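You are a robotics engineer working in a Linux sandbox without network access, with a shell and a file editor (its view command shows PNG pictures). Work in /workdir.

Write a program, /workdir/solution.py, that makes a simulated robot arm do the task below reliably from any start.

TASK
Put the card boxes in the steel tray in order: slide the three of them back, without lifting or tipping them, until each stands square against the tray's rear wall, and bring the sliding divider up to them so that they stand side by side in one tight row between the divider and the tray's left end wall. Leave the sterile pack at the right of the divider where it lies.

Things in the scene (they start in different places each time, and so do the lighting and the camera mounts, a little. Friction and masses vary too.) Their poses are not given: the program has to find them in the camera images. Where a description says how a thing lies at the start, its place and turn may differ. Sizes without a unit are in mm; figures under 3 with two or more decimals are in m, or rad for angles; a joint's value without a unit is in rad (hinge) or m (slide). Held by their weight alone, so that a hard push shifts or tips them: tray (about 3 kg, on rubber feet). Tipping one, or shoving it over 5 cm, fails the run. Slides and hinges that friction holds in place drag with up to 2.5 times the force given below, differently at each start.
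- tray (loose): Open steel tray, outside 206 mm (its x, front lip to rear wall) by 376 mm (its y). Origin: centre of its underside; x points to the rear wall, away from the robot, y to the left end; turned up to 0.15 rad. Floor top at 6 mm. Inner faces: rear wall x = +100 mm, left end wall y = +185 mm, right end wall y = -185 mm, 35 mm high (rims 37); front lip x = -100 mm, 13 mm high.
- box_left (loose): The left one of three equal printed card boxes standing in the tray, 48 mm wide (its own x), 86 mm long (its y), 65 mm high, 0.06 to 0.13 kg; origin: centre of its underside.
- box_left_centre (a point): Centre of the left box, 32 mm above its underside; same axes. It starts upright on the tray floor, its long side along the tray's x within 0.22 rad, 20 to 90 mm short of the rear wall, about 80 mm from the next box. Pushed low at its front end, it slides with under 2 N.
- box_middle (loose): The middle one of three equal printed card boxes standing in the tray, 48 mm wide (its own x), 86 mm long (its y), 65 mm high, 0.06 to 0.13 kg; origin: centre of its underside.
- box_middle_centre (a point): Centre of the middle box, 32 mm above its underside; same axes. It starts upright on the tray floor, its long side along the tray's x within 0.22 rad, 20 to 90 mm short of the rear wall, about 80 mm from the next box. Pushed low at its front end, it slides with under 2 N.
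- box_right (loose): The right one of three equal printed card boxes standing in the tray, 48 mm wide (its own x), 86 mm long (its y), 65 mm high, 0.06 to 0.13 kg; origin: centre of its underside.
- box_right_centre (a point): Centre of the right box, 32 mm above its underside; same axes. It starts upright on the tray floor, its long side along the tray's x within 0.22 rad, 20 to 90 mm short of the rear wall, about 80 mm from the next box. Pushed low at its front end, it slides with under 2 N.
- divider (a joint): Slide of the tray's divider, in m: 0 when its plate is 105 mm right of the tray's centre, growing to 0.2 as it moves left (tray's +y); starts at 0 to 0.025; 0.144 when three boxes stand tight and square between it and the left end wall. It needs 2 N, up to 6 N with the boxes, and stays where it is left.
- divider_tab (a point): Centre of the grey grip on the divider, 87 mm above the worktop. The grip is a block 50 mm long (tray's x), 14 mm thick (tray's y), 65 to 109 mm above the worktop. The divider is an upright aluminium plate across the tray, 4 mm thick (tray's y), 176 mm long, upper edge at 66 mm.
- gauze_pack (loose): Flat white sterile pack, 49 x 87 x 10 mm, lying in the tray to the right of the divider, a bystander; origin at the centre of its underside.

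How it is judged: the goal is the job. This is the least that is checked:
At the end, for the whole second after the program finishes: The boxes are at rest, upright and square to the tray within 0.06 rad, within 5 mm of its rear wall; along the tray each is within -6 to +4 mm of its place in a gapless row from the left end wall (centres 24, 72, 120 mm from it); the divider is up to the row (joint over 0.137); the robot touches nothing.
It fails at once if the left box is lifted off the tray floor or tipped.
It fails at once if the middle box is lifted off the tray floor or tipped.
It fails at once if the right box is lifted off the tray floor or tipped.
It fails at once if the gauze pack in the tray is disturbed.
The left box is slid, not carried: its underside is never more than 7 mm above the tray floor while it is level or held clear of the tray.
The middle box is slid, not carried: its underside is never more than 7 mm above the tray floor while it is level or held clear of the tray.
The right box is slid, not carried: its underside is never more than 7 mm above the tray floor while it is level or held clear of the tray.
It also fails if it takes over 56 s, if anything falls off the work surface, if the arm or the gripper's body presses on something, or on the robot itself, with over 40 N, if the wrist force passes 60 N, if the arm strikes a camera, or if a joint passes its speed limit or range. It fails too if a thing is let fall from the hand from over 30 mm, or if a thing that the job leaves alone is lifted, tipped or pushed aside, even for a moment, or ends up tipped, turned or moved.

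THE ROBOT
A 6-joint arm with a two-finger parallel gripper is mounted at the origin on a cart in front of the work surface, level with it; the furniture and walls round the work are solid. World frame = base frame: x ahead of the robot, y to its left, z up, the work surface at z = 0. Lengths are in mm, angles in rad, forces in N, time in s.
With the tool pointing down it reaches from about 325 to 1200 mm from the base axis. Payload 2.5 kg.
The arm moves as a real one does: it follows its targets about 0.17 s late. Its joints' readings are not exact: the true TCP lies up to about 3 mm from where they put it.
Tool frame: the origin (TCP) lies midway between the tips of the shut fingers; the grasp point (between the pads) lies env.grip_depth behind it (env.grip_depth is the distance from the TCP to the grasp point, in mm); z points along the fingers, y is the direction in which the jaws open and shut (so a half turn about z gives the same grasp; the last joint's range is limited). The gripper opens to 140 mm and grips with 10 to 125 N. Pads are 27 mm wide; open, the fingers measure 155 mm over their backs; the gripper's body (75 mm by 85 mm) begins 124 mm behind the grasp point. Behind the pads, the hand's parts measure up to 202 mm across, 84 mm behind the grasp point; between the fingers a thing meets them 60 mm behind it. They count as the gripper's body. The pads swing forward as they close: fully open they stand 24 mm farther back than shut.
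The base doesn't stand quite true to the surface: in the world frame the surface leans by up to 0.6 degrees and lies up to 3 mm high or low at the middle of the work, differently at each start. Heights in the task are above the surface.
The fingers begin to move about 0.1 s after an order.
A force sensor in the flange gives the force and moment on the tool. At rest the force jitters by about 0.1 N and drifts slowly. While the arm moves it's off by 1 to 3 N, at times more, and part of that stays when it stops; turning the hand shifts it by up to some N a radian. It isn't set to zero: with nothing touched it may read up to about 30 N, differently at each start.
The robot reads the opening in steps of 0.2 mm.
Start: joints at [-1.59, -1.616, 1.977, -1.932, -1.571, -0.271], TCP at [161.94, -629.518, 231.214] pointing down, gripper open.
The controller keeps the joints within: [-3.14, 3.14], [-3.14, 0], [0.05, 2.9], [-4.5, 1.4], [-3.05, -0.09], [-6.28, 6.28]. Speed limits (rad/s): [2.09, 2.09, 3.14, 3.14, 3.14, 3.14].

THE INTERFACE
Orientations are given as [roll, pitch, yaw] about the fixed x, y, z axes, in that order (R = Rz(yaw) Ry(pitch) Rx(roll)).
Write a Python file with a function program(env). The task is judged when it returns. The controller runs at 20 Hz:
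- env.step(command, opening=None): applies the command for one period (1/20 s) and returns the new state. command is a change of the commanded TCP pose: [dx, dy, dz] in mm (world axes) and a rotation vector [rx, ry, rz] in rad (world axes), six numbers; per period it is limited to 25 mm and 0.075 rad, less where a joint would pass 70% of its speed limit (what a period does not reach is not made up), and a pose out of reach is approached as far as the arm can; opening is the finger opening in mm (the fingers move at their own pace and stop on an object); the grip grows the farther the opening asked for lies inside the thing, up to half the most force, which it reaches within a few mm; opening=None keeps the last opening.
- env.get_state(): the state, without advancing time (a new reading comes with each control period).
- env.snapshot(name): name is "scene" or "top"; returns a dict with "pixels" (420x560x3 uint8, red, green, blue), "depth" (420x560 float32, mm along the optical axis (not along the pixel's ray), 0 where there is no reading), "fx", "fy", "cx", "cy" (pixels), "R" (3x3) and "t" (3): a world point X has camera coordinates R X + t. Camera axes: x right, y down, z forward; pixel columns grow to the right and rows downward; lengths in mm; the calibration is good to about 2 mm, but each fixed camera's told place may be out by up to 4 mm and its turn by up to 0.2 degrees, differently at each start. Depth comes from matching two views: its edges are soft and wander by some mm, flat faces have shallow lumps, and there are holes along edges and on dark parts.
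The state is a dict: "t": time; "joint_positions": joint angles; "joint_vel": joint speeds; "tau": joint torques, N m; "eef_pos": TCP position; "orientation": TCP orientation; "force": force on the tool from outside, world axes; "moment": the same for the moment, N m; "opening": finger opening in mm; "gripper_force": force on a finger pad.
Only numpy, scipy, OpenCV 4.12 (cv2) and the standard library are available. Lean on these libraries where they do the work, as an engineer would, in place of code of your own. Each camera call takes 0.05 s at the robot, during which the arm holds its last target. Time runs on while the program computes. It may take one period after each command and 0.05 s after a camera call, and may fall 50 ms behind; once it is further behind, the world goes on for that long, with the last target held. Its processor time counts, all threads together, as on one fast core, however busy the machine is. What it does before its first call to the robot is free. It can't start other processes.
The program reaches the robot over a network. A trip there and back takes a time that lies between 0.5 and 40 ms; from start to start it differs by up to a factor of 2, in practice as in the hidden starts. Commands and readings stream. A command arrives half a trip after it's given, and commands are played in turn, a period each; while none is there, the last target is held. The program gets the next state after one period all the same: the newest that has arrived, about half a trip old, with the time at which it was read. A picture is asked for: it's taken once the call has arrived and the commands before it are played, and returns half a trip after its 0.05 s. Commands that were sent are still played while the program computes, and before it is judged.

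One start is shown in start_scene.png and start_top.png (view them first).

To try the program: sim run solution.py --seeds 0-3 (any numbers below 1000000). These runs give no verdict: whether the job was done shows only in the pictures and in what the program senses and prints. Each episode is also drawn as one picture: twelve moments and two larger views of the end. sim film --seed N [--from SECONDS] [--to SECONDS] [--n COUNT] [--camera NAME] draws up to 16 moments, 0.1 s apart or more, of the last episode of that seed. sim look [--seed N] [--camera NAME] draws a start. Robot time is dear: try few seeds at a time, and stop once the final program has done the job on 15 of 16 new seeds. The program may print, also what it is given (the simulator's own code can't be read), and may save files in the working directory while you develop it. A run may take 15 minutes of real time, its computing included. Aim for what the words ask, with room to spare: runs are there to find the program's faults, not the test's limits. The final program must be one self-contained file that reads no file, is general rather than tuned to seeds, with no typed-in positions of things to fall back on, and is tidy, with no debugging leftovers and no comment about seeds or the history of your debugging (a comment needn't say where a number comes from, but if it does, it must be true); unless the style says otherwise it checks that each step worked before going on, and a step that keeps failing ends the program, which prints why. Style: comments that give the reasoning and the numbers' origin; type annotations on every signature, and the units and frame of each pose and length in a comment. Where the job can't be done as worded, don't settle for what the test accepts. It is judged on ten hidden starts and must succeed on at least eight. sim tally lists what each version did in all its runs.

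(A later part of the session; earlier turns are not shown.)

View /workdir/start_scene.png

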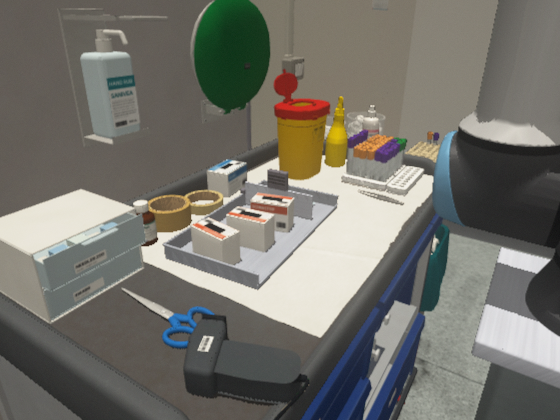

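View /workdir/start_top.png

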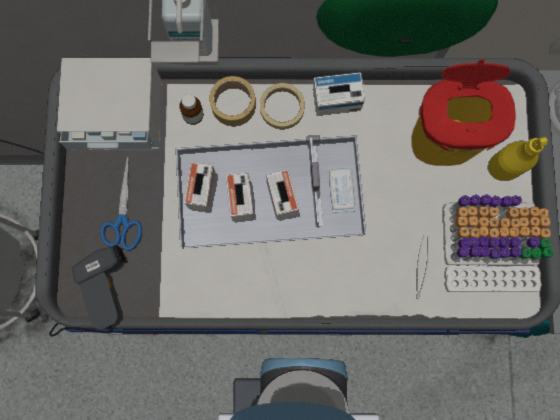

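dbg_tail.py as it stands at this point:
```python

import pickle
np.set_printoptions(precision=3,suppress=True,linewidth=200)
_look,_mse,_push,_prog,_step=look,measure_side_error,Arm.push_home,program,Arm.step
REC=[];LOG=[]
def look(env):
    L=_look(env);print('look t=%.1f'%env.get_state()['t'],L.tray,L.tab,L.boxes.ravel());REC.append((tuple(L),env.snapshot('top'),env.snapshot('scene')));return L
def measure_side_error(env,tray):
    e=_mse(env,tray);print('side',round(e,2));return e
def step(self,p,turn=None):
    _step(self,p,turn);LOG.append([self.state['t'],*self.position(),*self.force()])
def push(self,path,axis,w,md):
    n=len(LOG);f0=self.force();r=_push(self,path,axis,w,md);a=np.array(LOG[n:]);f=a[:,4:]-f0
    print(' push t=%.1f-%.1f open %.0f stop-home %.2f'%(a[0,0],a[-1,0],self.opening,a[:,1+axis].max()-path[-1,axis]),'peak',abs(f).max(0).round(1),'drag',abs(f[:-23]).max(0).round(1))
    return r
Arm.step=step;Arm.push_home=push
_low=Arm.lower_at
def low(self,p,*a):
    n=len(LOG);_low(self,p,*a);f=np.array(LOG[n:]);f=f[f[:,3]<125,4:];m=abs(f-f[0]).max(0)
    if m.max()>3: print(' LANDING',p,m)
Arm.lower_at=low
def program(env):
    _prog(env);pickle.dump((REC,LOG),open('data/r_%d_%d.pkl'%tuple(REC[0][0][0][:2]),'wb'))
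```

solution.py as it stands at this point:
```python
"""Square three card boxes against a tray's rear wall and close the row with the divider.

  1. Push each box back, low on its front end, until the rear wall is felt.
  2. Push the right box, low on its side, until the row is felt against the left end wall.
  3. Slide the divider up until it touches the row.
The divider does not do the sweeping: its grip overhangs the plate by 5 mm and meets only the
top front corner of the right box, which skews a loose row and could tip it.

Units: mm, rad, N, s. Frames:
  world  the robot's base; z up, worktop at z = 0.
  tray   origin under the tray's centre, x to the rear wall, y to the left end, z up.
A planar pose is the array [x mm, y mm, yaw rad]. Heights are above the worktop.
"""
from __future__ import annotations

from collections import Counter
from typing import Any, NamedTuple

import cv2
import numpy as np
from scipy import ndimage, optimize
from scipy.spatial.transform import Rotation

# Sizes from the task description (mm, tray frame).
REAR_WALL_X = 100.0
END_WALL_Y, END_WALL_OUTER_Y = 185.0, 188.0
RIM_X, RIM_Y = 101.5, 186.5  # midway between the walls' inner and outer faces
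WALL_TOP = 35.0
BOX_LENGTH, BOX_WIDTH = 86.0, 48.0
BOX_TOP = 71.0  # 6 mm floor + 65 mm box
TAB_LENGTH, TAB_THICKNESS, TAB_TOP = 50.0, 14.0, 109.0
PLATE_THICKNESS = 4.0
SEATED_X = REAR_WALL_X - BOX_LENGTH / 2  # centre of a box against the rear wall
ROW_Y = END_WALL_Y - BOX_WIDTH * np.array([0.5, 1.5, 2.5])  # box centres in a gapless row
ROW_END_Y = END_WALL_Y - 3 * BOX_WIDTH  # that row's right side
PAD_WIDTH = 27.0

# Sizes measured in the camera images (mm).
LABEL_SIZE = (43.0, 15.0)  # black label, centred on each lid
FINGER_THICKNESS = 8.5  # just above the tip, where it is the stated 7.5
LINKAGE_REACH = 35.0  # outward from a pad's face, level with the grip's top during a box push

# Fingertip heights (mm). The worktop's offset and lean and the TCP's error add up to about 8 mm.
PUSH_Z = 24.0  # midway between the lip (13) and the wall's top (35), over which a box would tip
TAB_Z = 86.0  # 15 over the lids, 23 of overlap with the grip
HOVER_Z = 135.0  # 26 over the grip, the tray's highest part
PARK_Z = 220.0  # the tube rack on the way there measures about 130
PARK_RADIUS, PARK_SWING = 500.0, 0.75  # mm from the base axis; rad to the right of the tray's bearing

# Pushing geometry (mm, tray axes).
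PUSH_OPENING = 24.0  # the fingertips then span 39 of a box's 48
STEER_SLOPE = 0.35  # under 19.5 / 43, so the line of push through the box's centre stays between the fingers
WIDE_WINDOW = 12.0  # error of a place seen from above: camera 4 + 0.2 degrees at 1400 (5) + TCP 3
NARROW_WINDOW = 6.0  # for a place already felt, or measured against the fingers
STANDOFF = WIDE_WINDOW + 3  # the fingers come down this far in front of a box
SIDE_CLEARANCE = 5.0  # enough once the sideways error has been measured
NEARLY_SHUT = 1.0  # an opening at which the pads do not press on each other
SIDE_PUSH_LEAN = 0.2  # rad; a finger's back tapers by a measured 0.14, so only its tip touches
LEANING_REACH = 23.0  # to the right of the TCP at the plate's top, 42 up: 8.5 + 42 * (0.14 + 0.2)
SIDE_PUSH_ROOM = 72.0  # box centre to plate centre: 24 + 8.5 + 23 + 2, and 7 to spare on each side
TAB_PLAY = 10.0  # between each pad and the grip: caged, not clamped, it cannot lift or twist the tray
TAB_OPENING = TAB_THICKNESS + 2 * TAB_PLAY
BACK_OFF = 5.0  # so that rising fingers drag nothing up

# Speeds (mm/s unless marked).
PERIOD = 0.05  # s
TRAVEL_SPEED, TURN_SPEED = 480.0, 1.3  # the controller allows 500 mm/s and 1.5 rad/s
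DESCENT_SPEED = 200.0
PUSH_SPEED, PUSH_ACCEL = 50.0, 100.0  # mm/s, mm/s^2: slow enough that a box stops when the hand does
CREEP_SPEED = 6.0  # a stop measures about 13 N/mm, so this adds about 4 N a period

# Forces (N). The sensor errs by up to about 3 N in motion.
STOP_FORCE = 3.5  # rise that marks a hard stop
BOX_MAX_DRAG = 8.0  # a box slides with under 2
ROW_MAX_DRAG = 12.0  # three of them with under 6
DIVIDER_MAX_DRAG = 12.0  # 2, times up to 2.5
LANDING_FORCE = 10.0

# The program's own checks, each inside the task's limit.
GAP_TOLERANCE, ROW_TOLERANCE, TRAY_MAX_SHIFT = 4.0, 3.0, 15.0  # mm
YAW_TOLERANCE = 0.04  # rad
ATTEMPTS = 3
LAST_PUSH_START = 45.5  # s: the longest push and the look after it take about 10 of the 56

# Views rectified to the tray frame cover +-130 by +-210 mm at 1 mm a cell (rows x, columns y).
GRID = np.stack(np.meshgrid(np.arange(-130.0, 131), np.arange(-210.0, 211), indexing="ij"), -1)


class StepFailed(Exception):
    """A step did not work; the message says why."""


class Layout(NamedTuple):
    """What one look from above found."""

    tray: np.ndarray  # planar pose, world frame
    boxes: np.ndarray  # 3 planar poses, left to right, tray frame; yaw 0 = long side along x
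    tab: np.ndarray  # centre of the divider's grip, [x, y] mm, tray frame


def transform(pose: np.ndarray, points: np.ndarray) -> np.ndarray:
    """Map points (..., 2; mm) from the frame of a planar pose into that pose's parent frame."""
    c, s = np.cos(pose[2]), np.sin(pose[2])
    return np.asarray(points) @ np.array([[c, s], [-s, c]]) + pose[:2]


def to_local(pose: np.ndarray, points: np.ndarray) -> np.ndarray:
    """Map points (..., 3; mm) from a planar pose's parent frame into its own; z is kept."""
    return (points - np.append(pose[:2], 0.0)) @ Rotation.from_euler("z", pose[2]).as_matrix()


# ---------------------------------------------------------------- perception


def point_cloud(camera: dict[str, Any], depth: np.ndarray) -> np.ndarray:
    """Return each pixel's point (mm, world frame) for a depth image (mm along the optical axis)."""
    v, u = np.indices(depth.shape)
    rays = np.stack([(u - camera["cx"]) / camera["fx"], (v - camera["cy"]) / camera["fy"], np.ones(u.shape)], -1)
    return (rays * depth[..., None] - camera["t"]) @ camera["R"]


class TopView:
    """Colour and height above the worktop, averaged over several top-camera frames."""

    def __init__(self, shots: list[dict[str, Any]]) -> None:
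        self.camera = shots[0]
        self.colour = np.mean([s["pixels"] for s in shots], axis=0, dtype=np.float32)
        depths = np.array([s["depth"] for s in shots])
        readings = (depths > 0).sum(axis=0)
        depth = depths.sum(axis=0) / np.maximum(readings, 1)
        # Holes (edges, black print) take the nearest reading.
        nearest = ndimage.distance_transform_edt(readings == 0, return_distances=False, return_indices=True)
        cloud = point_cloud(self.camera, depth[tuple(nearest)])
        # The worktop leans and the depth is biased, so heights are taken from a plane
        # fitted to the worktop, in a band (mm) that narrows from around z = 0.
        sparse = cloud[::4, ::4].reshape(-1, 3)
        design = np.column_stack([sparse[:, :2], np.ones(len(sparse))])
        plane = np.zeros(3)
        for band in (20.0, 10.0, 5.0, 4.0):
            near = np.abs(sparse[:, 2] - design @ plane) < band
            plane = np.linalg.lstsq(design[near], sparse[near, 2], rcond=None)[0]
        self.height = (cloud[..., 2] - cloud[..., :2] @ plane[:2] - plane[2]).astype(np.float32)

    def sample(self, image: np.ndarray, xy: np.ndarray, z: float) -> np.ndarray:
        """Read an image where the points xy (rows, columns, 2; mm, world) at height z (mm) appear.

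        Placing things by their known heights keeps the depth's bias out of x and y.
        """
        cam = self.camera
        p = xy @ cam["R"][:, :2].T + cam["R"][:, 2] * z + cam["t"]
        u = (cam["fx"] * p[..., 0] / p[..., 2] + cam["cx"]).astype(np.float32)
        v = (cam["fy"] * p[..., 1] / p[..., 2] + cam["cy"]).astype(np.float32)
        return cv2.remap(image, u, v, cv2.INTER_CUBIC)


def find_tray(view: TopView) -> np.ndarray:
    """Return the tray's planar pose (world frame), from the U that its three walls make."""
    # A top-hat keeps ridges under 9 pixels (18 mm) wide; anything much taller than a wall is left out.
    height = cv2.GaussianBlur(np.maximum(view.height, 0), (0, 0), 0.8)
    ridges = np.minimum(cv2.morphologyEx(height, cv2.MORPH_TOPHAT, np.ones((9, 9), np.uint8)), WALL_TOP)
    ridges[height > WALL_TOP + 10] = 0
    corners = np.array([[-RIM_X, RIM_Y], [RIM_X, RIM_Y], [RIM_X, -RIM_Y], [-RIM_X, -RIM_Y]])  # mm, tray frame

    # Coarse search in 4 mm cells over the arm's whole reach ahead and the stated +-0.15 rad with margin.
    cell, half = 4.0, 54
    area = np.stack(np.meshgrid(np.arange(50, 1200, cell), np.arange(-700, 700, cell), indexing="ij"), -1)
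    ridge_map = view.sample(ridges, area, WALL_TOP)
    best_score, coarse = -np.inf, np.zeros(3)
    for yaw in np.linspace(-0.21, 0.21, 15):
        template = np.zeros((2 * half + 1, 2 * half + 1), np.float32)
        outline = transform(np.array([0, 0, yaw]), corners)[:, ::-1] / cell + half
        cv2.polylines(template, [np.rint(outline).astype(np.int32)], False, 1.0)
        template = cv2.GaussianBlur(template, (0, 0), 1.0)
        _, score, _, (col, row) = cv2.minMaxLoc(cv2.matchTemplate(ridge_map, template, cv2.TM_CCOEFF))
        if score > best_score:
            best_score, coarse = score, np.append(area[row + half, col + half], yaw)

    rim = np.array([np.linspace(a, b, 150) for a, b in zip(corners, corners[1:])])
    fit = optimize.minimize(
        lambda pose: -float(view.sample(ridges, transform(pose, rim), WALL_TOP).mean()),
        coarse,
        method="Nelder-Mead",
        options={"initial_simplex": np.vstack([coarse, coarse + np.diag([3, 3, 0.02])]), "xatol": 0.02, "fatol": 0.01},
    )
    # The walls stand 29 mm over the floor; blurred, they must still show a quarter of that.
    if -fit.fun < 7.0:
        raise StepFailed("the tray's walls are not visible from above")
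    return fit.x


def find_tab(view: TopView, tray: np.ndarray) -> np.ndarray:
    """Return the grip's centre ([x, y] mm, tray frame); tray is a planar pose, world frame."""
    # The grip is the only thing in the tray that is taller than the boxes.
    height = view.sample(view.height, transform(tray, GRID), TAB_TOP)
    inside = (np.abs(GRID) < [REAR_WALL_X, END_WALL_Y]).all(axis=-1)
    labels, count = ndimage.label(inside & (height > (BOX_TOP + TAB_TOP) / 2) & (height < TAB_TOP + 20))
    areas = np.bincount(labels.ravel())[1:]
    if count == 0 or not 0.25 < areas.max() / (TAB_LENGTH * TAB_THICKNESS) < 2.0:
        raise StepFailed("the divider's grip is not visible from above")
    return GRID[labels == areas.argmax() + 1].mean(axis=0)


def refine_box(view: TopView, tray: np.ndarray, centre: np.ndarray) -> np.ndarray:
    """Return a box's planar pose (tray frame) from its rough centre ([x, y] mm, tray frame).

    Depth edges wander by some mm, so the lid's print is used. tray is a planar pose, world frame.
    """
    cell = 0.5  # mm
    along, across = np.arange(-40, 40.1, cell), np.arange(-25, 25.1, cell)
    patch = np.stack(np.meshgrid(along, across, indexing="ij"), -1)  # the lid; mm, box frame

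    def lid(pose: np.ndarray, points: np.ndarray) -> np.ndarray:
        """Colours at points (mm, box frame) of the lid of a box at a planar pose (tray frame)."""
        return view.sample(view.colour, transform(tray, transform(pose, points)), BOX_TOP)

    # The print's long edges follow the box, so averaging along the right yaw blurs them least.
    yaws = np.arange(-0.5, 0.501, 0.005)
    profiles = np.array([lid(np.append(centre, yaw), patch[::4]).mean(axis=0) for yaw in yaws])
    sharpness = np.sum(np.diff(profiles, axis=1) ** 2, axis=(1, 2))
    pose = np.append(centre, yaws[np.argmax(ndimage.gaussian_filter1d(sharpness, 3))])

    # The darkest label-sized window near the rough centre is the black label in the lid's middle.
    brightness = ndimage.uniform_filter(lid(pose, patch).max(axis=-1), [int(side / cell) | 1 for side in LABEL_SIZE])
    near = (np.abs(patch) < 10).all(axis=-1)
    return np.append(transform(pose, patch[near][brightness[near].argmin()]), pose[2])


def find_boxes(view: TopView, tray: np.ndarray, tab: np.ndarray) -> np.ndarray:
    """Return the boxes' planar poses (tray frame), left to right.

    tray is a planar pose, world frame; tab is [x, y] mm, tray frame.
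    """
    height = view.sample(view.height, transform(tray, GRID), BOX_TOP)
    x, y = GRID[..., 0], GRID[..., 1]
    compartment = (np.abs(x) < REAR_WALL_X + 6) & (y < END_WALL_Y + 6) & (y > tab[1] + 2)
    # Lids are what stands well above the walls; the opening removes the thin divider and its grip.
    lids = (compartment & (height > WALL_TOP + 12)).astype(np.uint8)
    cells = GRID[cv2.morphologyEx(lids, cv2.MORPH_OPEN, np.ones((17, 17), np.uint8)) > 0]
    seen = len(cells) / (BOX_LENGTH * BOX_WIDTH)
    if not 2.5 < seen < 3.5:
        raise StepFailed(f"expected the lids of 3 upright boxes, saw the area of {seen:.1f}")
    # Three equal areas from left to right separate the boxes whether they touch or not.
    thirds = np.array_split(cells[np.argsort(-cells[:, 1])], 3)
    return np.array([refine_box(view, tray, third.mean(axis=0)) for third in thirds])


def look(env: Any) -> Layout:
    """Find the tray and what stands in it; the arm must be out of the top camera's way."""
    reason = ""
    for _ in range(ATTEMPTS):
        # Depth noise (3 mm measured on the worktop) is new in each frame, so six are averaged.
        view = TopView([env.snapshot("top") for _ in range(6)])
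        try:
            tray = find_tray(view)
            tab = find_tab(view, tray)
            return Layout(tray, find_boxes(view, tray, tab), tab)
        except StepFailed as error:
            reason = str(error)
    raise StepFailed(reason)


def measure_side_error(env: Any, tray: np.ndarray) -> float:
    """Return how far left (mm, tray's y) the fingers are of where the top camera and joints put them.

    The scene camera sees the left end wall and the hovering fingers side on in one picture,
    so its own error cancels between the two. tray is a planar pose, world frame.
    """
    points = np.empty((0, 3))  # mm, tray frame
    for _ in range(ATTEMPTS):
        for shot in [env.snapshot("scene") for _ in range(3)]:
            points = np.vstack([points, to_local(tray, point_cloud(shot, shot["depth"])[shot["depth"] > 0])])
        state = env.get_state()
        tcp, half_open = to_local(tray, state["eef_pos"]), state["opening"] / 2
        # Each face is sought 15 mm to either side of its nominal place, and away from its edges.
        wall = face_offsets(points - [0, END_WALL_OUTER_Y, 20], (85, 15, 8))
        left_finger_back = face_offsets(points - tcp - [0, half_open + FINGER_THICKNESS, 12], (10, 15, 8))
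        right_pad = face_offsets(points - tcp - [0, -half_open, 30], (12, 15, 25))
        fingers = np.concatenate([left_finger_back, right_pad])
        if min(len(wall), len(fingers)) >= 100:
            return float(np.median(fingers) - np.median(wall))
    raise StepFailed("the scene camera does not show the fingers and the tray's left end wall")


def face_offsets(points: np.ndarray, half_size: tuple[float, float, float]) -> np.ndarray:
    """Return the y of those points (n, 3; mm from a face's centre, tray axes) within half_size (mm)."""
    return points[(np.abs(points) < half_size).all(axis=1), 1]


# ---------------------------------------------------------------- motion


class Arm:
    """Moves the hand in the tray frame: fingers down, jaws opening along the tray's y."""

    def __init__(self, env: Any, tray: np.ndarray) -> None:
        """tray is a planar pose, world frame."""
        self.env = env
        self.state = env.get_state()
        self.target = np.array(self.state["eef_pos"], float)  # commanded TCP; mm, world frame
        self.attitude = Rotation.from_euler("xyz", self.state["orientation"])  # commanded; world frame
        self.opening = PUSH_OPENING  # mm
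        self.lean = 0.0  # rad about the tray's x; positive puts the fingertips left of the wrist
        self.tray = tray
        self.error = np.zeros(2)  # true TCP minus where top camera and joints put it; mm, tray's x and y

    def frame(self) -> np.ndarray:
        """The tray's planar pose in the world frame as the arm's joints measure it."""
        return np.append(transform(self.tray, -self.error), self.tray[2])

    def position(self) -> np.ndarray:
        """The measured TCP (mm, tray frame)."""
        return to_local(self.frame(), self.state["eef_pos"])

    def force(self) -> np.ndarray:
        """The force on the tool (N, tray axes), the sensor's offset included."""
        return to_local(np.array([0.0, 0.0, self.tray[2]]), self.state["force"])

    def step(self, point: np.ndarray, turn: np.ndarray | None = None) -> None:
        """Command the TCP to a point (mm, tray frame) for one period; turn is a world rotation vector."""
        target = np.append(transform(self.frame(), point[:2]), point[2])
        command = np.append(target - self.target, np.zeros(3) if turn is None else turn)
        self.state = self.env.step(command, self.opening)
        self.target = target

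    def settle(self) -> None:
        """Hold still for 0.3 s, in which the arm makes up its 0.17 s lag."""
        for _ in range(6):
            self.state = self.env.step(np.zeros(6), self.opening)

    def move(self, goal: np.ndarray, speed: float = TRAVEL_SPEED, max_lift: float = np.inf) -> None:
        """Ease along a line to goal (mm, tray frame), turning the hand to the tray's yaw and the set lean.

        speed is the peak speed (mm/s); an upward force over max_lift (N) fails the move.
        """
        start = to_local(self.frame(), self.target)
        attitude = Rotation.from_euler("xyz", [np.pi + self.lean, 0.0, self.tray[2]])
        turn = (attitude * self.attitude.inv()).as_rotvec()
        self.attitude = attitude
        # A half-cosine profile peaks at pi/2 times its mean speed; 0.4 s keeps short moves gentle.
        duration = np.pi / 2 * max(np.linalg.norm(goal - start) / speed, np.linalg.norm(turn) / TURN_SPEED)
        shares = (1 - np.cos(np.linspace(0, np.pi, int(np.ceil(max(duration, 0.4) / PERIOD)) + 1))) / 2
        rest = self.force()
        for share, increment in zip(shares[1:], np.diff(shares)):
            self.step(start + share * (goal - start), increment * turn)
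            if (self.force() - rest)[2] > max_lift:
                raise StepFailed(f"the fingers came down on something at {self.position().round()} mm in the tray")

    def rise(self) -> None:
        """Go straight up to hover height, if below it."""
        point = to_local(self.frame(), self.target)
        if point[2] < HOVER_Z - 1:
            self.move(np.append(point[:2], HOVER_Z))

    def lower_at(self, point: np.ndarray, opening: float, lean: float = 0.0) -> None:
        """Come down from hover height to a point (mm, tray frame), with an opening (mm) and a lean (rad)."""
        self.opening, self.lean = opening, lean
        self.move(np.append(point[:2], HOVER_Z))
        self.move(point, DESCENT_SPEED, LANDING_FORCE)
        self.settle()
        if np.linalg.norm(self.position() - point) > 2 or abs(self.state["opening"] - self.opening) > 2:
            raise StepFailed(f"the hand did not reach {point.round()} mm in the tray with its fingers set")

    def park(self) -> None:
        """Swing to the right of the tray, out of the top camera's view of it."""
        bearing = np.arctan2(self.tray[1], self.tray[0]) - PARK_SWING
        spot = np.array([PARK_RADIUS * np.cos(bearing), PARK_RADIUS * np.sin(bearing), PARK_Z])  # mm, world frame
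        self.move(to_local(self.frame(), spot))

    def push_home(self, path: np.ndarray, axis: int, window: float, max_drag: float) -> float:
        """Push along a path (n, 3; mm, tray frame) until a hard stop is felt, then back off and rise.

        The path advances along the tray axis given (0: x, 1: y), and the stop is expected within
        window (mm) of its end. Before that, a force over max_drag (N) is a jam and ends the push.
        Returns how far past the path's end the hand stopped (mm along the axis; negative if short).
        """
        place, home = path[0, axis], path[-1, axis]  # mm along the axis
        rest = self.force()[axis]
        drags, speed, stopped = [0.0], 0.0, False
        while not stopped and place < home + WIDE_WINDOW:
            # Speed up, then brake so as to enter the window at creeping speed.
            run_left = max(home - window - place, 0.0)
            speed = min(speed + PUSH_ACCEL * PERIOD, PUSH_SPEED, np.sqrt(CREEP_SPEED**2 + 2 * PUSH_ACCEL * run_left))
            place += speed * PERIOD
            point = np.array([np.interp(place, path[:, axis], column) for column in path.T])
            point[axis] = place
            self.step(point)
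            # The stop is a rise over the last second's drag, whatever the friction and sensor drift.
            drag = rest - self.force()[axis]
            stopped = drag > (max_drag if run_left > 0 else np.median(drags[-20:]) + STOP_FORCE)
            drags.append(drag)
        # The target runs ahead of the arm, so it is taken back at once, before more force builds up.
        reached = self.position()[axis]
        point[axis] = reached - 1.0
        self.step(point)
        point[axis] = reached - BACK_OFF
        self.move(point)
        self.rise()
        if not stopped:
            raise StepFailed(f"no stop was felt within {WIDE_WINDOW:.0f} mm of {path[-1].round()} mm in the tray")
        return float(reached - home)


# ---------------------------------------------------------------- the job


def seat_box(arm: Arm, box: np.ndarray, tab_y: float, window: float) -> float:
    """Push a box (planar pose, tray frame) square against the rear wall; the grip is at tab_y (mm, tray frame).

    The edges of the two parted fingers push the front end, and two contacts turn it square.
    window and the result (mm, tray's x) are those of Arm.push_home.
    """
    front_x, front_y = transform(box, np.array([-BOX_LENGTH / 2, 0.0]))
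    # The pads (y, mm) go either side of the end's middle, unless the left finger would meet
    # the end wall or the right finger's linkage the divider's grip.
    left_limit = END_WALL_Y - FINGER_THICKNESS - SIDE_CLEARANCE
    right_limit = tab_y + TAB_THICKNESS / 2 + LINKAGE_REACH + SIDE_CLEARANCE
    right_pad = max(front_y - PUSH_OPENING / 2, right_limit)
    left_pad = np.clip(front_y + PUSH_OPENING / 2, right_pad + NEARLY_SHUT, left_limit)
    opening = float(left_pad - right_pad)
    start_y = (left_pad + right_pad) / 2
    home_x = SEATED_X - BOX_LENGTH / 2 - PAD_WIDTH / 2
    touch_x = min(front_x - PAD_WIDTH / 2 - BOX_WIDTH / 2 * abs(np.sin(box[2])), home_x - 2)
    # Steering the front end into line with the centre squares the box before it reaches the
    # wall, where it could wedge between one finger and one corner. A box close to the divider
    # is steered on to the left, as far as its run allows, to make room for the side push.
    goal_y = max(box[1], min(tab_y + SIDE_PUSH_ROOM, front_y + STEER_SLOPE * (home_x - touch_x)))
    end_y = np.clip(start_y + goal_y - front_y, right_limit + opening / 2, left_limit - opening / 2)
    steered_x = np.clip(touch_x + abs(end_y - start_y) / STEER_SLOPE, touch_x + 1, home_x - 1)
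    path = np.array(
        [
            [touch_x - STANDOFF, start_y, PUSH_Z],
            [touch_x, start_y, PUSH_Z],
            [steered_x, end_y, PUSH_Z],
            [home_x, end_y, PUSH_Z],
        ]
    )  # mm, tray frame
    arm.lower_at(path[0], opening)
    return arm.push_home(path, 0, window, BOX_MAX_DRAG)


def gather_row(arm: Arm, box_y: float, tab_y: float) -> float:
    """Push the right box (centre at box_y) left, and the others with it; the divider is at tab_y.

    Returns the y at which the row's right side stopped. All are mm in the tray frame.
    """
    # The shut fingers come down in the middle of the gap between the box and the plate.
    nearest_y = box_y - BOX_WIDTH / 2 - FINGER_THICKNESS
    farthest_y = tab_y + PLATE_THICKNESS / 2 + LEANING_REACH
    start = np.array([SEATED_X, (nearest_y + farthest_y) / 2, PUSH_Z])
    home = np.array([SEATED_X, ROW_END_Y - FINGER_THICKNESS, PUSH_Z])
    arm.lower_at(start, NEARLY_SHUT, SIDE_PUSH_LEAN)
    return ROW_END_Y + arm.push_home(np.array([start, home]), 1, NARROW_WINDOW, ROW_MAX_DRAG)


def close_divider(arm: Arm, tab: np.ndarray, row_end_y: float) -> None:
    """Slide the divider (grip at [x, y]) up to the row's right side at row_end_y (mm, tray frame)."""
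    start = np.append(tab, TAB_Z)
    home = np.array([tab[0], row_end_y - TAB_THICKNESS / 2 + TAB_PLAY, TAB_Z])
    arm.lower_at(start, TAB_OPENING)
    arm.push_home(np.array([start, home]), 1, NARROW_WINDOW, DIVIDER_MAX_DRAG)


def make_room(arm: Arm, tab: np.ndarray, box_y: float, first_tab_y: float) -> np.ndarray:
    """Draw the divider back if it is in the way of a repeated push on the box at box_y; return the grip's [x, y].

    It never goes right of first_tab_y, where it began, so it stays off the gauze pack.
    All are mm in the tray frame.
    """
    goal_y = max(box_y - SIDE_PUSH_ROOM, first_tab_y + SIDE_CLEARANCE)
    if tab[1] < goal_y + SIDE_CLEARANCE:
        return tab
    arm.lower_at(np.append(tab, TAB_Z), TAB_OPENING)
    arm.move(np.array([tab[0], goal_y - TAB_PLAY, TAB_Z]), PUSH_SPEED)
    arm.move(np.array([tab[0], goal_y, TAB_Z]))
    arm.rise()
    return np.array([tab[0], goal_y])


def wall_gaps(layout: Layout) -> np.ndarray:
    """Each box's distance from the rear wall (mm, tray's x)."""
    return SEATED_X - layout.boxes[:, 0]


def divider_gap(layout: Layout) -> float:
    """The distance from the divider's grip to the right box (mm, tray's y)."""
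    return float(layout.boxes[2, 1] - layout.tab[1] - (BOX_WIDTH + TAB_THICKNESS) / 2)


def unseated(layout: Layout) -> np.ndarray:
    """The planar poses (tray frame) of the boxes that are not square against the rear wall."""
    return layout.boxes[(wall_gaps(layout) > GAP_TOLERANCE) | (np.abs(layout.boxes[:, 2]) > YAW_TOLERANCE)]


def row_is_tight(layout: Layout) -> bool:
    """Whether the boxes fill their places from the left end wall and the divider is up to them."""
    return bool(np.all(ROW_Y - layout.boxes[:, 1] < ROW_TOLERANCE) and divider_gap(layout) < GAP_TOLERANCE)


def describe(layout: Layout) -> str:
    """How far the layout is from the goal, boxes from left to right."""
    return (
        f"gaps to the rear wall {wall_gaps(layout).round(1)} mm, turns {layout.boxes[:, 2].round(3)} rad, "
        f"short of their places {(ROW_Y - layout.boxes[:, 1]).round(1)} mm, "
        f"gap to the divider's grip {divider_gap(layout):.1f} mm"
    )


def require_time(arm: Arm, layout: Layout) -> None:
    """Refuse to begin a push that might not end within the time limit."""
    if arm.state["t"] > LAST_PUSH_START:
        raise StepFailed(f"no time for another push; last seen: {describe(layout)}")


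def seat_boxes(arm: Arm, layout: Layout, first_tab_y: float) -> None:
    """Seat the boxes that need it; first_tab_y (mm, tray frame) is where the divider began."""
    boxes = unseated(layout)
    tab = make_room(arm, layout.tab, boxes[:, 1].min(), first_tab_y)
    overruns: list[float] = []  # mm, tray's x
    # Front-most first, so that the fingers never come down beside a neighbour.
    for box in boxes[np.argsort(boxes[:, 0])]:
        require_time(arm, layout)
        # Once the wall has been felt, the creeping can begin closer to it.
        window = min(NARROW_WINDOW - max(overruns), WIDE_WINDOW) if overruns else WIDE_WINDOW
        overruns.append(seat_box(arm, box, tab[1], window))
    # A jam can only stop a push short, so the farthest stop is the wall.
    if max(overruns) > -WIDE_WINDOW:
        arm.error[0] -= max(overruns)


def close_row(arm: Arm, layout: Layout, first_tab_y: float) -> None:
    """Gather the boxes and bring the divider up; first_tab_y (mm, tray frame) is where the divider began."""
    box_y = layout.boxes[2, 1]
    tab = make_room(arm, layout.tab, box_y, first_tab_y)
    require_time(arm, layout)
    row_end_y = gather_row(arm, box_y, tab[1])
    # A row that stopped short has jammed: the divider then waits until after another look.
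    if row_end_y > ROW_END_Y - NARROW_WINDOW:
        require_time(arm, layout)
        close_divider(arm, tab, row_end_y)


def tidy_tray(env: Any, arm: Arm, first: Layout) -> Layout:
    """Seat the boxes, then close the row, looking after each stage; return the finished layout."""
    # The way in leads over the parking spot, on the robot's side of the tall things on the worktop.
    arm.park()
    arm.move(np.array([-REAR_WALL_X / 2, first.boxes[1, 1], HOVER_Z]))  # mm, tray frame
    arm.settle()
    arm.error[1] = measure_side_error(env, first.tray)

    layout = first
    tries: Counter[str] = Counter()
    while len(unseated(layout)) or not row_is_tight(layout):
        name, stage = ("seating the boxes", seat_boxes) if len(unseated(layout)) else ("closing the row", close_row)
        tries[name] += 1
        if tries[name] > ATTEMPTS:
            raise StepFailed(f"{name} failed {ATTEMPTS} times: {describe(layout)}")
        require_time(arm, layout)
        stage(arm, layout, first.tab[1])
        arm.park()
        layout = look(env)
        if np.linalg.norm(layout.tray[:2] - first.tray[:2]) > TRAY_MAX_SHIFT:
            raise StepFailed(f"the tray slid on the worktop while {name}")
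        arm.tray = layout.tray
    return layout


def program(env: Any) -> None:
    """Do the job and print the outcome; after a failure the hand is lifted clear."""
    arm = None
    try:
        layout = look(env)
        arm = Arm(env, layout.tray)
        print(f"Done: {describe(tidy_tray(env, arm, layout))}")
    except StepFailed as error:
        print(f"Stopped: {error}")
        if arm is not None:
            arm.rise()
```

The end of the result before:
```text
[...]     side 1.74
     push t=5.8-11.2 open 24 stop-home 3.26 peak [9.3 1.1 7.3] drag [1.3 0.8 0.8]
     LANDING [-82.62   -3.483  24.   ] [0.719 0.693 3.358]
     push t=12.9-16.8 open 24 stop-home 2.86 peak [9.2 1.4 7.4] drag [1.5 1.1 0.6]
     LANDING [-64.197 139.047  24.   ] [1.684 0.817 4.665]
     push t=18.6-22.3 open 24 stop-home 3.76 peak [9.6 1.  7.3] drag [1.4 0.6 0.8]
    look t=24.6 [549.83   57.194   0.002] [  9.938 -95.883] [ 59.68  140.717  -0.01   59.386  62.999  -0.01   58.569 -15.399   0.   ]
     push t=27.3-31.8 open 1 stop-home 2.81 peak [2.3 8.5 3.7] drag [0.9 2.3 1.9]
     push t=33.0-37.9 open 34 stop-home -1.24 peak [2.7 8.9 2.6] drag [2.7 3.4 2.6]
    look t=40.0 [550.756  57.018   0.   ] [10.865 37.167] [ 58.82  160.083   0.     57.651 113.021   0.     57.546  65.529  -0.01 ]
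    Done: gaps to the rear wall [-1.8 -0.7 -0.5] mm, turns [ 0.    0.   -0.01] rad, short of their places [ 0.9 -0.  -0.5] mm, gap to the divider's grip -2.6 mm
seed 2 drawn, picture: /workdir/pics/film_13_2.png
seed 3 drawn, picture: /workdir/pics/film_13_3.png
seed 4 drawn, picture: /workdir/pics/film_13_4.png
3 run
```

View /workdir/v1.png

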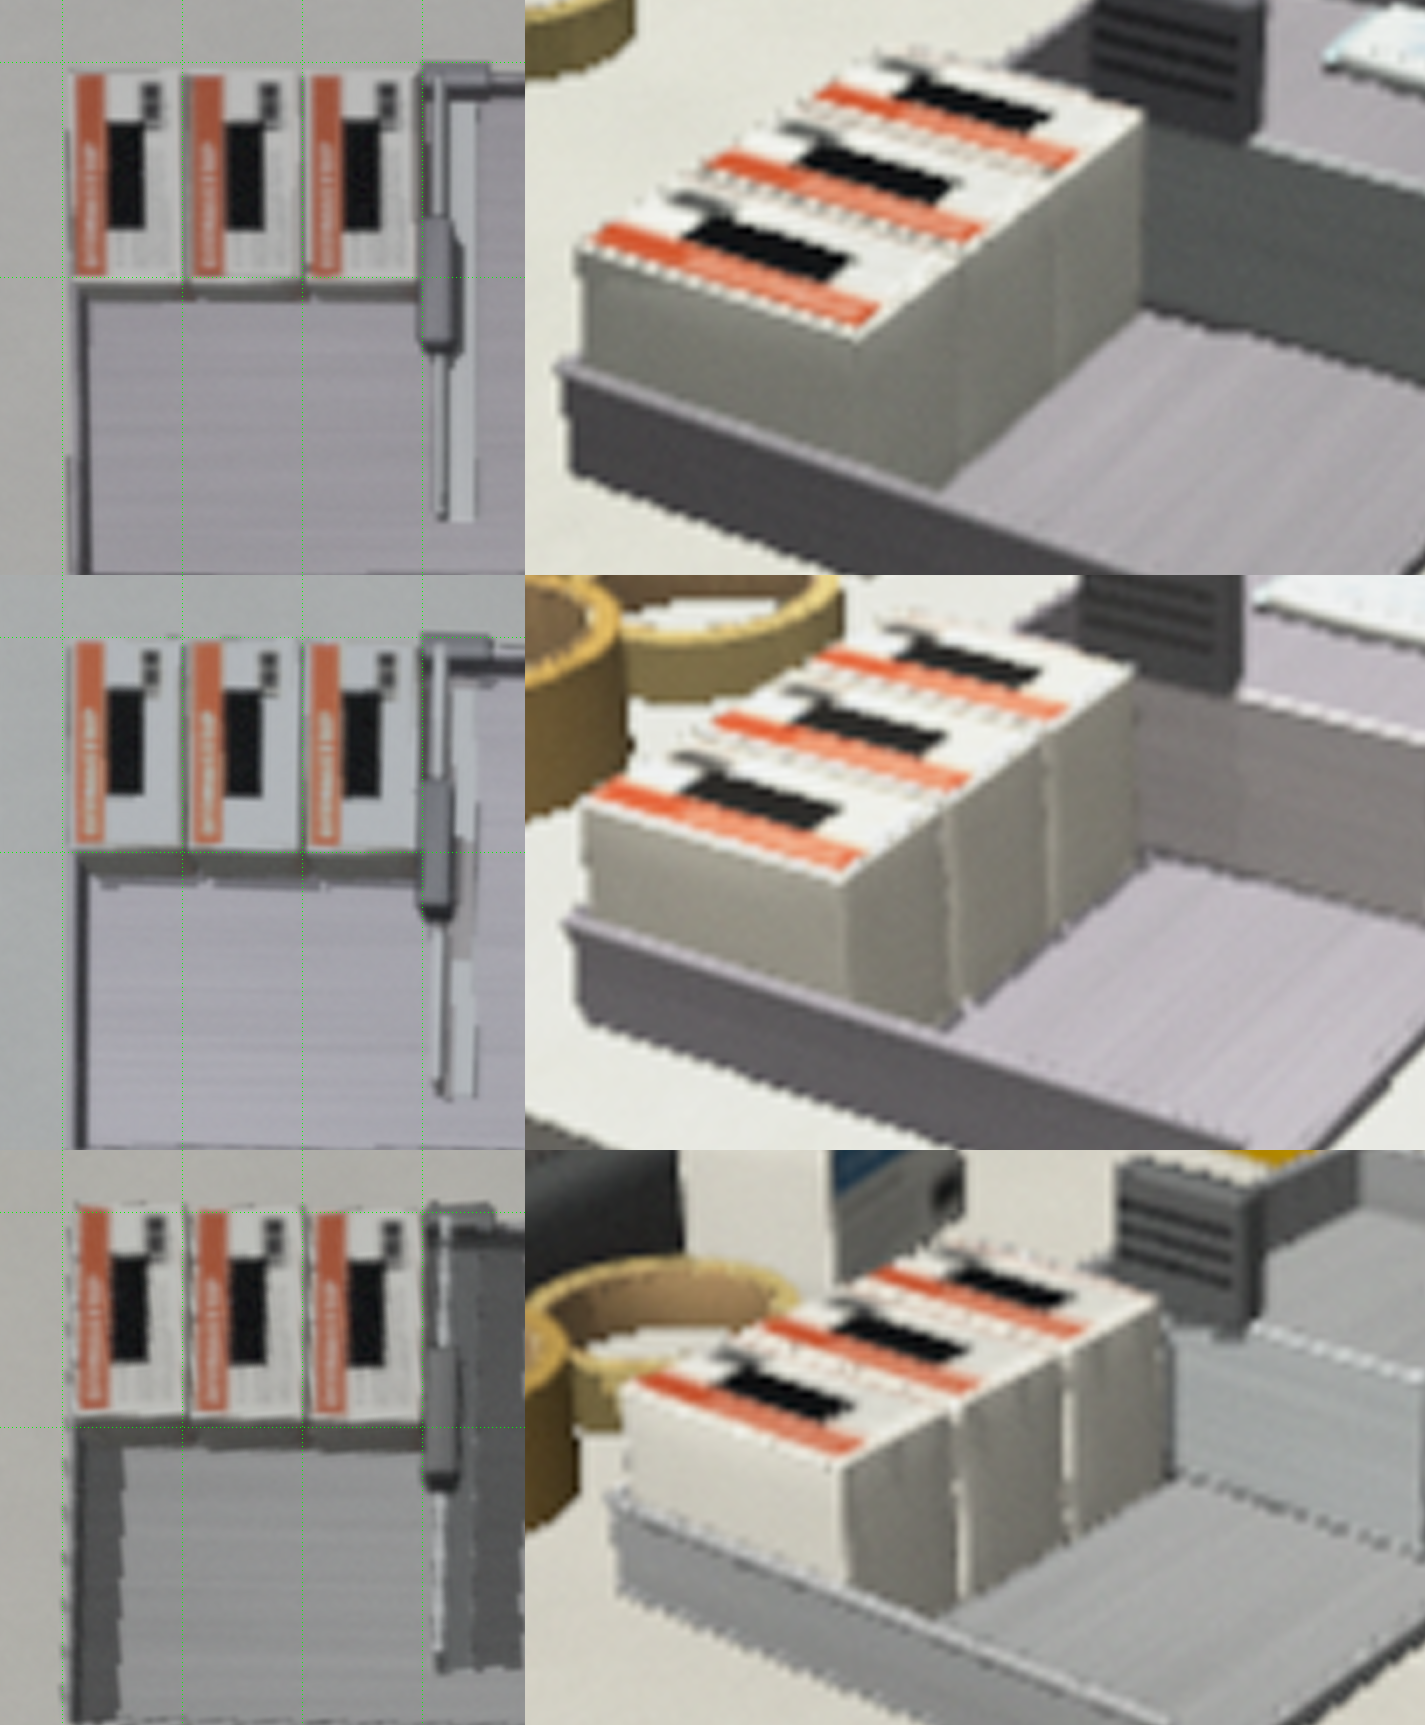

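```bash
cd /workdir; python3 - <<'E'
s=open('solution.py').read()
def rep(a,b):
    global s
    assert s.count(a)==1,a
    s=s.replace(a,b)
def block(a,b,new):
    global s
    i=s.index(a);j=s.index(b,i);s=s[:i]+new+s[j:]
block("def look(","    reason =",'''def look(env: Any, known_tray: np.ndarray | None = None) -> Layout:
    """Find the tray and what stands in it; the arm must be out of the top camera's way.

    Boxes against the walls hide part of them and blur the fit, so known_tray (planar pose,
    world frame) is kept unless the tray has plainly moved.
    """
''')
rep('''            tray = find_tray(view)
''','''            tray = find_tray(view)
            if known_tray is not None and np.all(np.abs(tray - known_tray) < TRAY_FIT_NOISE):
                tray = known_tray
''')
block("def make_room","def wall_gaps","")
block("def row_is_tight","def describe",'''def is_gathered(layout: Layout) -> bool:
    """Whether the boxes fill their places in the row from the left end wall."""
    return bool(np.all(ROW_Y - layout.boxes[:, 1] < ROW_TOLERANCE))


''')
block("def seat_boxes","    overruns:",'''def require_room(layout: Layout, box_y: float) -> None:
    """Refuse to push the box at box_y (mm, tray frame) if the divider leaves the hand no room there."""
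    if box_y - layout.tab[1] < LEAST_ROOM:
        raise StepFailed(f"the divider is too close to a box that needs another push: {describe(layout)}")


def seat_boxes(arm: Arm, layout: Layout) -> None:
    """Seat the boxes that need it, and learn the arm's error along the tray's x from the wall."""
    boxes = unseated(layout)
    require_room(layout, boxes[:, 1].min())
''')
rep("seat_box(arm, box, tab[1], window)","seat_box(arm, box, layout.tab[1], window)")
block("def close_row","    # A row that stopped",'''def close_row(arm: Arm, layout: Layout) -> None:
    """Gather the boxes at the left end wall and bring the divider up to them."""
    box_y, row_end_y = layout.boxes[2, 1], ROW_END_Y  # mm, tray frame
    if not is_gathered(layout):
        require_room(layout, box_y)
        require_time(arm, layout)
        row_end_y = gather_row(arm, box_y, layout.tab[1])
''')
rep("close_divider(arm, tab, row_end_y)","close_divider(arm, layout.tab, row_end_y)")
rep("not row_is_tight(layout):","not is_gathered(layout) or divider_gap(layout) > DIVIDER_TOLERANCE:")
rep('''        require_time(arm, layout)
        stage(arm, layout, first.tab[1])''','''        stage(arm, layout)''')
block("# Forces (N)","ATTEMPTS =",'''# Forces (N). The sensor errs by up to about 3 N in a push, and more as the arm accelerates.
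BOX_DRAG, ROW_DRAG, DIVIDER_DRAG = 2.0, 4.0, 5.0  # stated sliding forces: 2; 6 - 2; 2 * 2.5
STOP_FORCE = 3.0  # over the drag while creeping: a hard stop
JAM_FORCE = 7.0  # over the drag at speed: a jam
LANDING_FORCE = 15.0  # upward, while the hand comes down

# The program's own checks, each inside the task's limit.
GAP_TOLERANCE, ROW_TOLERANCE, DIVIDER_TOLERANCE, TRAY_MAX_SHIFT = 4.0, 3.5, 1.5, 15.0  # mm
YAW_TOLERANCE = 0.04  # rad
TRAY_FIT_NOISE = (3.0, 3.0, 0.02)  # mm, mm, rad: well over the scatter between looks at a still tray
''')
rep("TAB_PLAY = 10.0","LEAST_ROOM = 54.0  # any start gives the hand more; a divider that is up to the row gives 31\nTAB_PLAY = 10.0")
rep("any start gives the hand more; a divider that is up to the row gives 31","the same distance, below which the hand certainly does not fit")
s=s.replace("_MAX_DRAG","_DRAG")
rep("window: float, max_drag: float","window: float, sliding_drag: float")
rep("Before that, a force over max_drag (N) is a jam and ends the push.","A jam ends the push too. sliding_drag (N) is what free sliding may take.")
block("            # The stop is a rise","            drags.append",'''            drag = rest - self.force()[axis]
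            if run_left > 0:
                stopped = drag > sliding_drag + JAM_FORCE
            else:
                # The last second's drag is allowed for, so that sensor drift is not taken for the stop.
                stopped = drag > max(sliding_drag, np.median(drags[-20:])) + STOP_FORCE
''')
open('solution.py','w').write(s)
d=open('dbg_tail.py').read()
d=d.replace("def look(env):","def look(env,k=None):").replace("_look(env)","_look(env,k)").replace("m.max()>3","m.max()>5")
open('dbg_tail.py','w').write(d)
E
rm data/r_*; cat solution.py dbg_tail.py > dbg.py; sim run dbg.py --seeds 10-15
```

```text
seed 10: ran (39.07 s, 0.78 s of it while the program computed)
  peaks (forces smoothed over 0.04 s; joint_speed as a share of its limit): {'wrist_N': 11.35, 'joint_speed': 0.48}
  printed:
    look t=0.6 [510.69   93.961  -0.081] [ 12.19  -88.666] [ -2.566 139.546  -0.06  -11.51   67.769  -0.2    23.074 -23.577  -0.065]
    side 2.07
     push t=6.0-10.7 open 24 stop-home -1.12 peak [10.6  1.5  8.3] drag [1.4 1.1 1. ]
     push t=12.3-16.1 open 24 stop-home -0.92 peak [10.2  0.8  8. ] drag [1.4 0.8 0.8]
     push t=17.9-21.1 open 24 stop-home -1.39 peak [8.2 0.8 6.8] drag [1.7 0.8 1.1]
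    look t=22.8 [510.529  94.189  -0.078] [ 12.113 -88.805] [ 59.368 138.957   0.     58.553  67.719   0.     58.434 -17.134  -0.005]
     push t=25.3-29.8 open 1 stop-home 2.79 peak [1.6 9.2 4.2] drag [0.7 5.3 2.7]
     push t=31.0-35.7 open 34 stop-home -1.64 peak [ 2.  10.5  2.4] drag [2.  3.4 1.2]
    look t=37.7 [510.945  93.941  -0.082] [11.186 35.653] [ 58.101 161.785   0.01   57.814 114.383   0.005  57.682  67.116  -0.01 ]
    Done: gaps to the rear wall [-1.1 -0.8 -0.7] mm, turns [ 0.01   0.005 -0.01 ] rad, short of their places [-0.8 -1.4 -2.1] mm, gap to the divider's grip 0.5 mm
seed 11: ran (41.34 s, 0.68 s of it while the program computed)
  peaks (forces smoothed over 0.04 s; joint_speed as a share of its limit): {'wrist_N': 10.15, 'joint_speed': 0.48}
  printed:
    look t=0.5 [541.238 -23.848  -0.14 ] [  9.046 -79.015] [-27.799 143.666   0.     11.613  61.812  -0.135 -10.74  -11.727  -0.07 ]
    side 0.25
     push t=5.8-12.0 open 24 stop-home 6.90 peak [7.4 1.  4.5] drag [1.7 1.  0.8]
     push t=13.9-17.8 open 24 stop-home 6.21 peak [8.2 1.  5.4] drag [1.3 0.7 1.1]
     push t=19.5-23.1 open 24 stop-home 6.53 peak [8.5 1.2 5.7] drag [1.3 1.2 0.7]
    look t=25.1 [541.216 -23.489  -0.142] [ 10.657 -79.655] [ 58.589 143.909   0.005  58.684  63.441   0.005  58.598  -7.92    0.005]
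     push t=27.7-32.1 open 1 stop-home 3.42 peak [ 2.7 10.1  4.1] drag [0.8 0.9 1. ]
     push t=33.3-37.9 open 34 stop-home -0.96 peak [ 1.7 11.1  2.8] drag [1.7 4.2 2.8]
    look t=39.9 [541.068 -23.452  -0.138] [10.162 36.699] [ 59.265 159.264  -0.005  59.371 112.466  -0.005  59.221  65.361  -0.005]
    Done: gaps to the rear wall [-2.3 -2.4 -2.2] mm, turns [-0.005 -0.005 -0.005] rad, short of their places [ 1.7  0.5 -0.4] mm, gap to the divider's grip -2.3 mm
seed 12: ran (39.01 s, 0.78 s of it while the program computed)
  peaks (forces smoothed over 0.04 s; joint_speed as a share of its limit): {'wrist_N': 11.81, 'joint_speed': 0.51}
  printed:
    look t=0.6 [490.492  -1.549  -0.091] [  8.756 -88.038] [ 15.454 139.393  -0.22   15.446  56.939  -0.185 -12.133 -11.399  -0.425]
    side 3.35
     push t=5.8-10.3 open 24 stop-home -2.54 peak [10.5  0.9  8.3] drag [1.8 0.9 1.4]
     push t=12.0-15.4 open 24 stop-home -2.13 peak [7.6 0.7 5.2] drag [1.8 0.6 1. ]
     push t=17.1-20.6 open 24 stop-home -1.43 peak [10.6  0.8  8.1] drag [2.7 0.8 1.9]
    look t=22.8 [489.81   -1.261  -0.088] [  9.512 -89.377] [ 58.332 139.919   0.     57.791  56.834  -0.005  56.886  -9.744   0.   ]
     push t=25.3-29.7 open 1 stop-home 2.52 peak [ 2.1 10.2  3.2] drag [1.  1.6 1.3]
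     push t=30.9-35.7 open 34 stop-home -1.11 peak [ 2.8 11.5  2.7] drag [2.8 5.6 2.7]
    look t=37.6 [489.469  -1.807  -0.084] [10.292 36.101] [ 59.266 159.908  -0.005  57.689 112.836  -0.005  57.3    65.728  -0.015]
    Done: gaps to the rear wall [-2.3 -0.7 -0.3] mm, turns [-0.005 -0.005 -0.015] rad, short of their places [ 1.1  0.2 -0.7] mm, gap to the divider's grip -1.4 mm
seed 13: ran (38.75 s, 0.69 s of it while the program computed)
  peaks (forces smoothed over 0.04 s; joint_speed as a share of its limit): {'wrist_N': 12.95, 'joint_speed': 0.49}
  printed:
    look t=0.5 [512.219  43.776  -0.026] [  9.41  -95.143] [-14.872 146.335   0.015 -14.102  59.568  -0.01    8.055 -14.035  -0.09 ]
    side 1.16
     push t=5.8-10.2 open 24 stop-home -2.95 peak [11.7  1.1  9. ] drag [1.5 1.1 1.4]
     push t=11.9-15.7 open 24 stop-home -3.78 peak [11.1  0.8  8.9] drag [1.7 0.7 1.1]
     push t=17.4-20.6 open 24 stop-home -4.47 peak [8.5 1.3 7.1] drag [1.4 1.  0.8]
    look t=22.3 [511.936  43.959  -0.029] [  9.899 -94.228] [ 57.759 146.079   0.01   57.669  60.018   0.01   57.342 -14.135   0.005]
     push t=24.9-29.4 open 1 stop-home 2.58 peak [1.1 9.2 3. ] drag [1.  4.5 1.8]
     push t=30.6-35.4 open 34 stop-home -1.53 peak [ 2.6 12.1  1.6] drag [2.6 3.1 1.2]
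    look t=37.3 [512.58   43.836  -0.038] [11.023 35.808] [ 56.025 161.021   0.01   56.067 113.768   0.02   55.812  66.346   0.01 ]
    Done: gaps to the rear wall [1.  0.9 1.2] mm, turns [0.01 0.02 0.01] rad, short of their places [-0.  -0.8 -1.3] mm, gap to the divider's grip -0.5 mm
seed 14: ran (39.76 s, 0.47 s of it while the program computed)
  peaks (forces smoothed over 0.04 s; joint_speed as a share of its limit): {'wrist_N': 10.53, 'joint_speed': 0.47}
  printed:
    look t=0.4 [570.359  66.486   0.083] [   6.06  -100.443] [-15.572 146.9    -0.14    5.87   64.187   0.065   8.224 -15.001   0.145]
    side 5.39
     push t=5.9-11.1 open 24 stop-home 1.45 peak [8.5 0.9 6.3] drag [2.3 0.6 1.3]
     push t=12.7-16.2 open 24 stop-home 0.70 peak [9.8 0.8 7.1] drag [2.5 0.8 1.5]
     push t=17.9-21.2 open 24 stop-home 0.00 peak [8.4 0.9 6.4] drag [1.9 0.5 1.4]
    look t=23.0 [569.972  66.365   0.087] [   6.219 -100.06 ] [ 59.107 148.385   0.005  58.531  63.457   0.     58.261 -15.508   0.   ]
     push t=25.6-30.1 open 1 stop-home 1.89 peak [1.7 9.3 3.1] drag [0.9 2.6 1.1]
     push t=31.4-36.4 open 34 stop-home -0.91 peak [ 3.  11.3  2.5] drag [3.  3.9 2.5]
    look t=38.4 [570.331  66.431   0.083] [11.431 36.509] [ 57.796 160.515   0.01   57.185 113.1     0.01   56.74   66.064  -0.01 ]
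    Done: gaps to the rear wall [-0.8 -0.2  0.3] mm, turns [ 0.01  0.01 -0.01] rad, short of their places [ 0.5 -0.1 -1.1] mm, gap to the divider's grip -1.4 mm
seed 15: ran (39.39 s, 0.69 s of it while the program computed)
  peaks (forces smoothed over 0.04 s; joint_speed as a share of its limit): {'wrist_N': 10.45, 'joint_speed': 0.51}
  printed:
    look t=0.6 [478.813   0.137  -0.009] [  9.48  -88.911] [ 23.277 141.819  -0.045 -14.254  60.028  -0.025   6.303 -12.514  -0.01 ]
    side 2.72
     push t=6.0-10.9 open 24 stop-home 0.35 peak [7.6 1.1 5.9] drag [1.3 0.8 1.3]
     push t=12.5-16.0 open 24 stop-home 0.09 peak [7.4 1.6 4.8] drag [2.3 0.7 1. ]
     push t=17.8-21.1 open 24 stop-home 0.69 peak [7.7 1.2 5.4] drag [1.8 0.6 0.8]
    look t=23.2 [479.076   0.528  -0.008] [  9.8   -89.259] [ 58.16  141.876   0.01   57.732  60.087   0.     57.385 -12.27    0.   ]
     push t=25.8-30.2 open 1 stop-home 2.65 peak [1.6 9.  3.5] drag [1.4 4.1 3.2]
     push t=31.4-36.1 open 34 stop-home -1.83 peak [ 1.4 11.5  3. ] drag [1.4 4.5 3. ]
    look t=38.0 [478.132  -0.08   -0.006] [11.198 36.765] [ 59.353 160.838   0.005  58.788 113.407   0.005  58.85   66.146   0.   ]
    Done: gaps to the rear wall [-2.4 -1.8 -1.9] mm, turns [0.005 0.005 0.   ] rad, short of their places [ 0.2 -0.4 -1.1] mm, gap to the divider's grip -1.6 mm
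seed 10 drawn, picture: /workdir/pics/film_19_10.png
seed 11 drawn, picture: /workdir/pics/film_19_11.png
seed 12 drawn, picture: /workdir/pics/film_19_12.png
seed 13 drawn, picture: /workdir/pics/film_19_13.png
seed 14 drawn, picture: /workdir/pics/film_19_14.png
seed 15 drawn, picture: /workdir/pics/film_19_15.png
6 run
```

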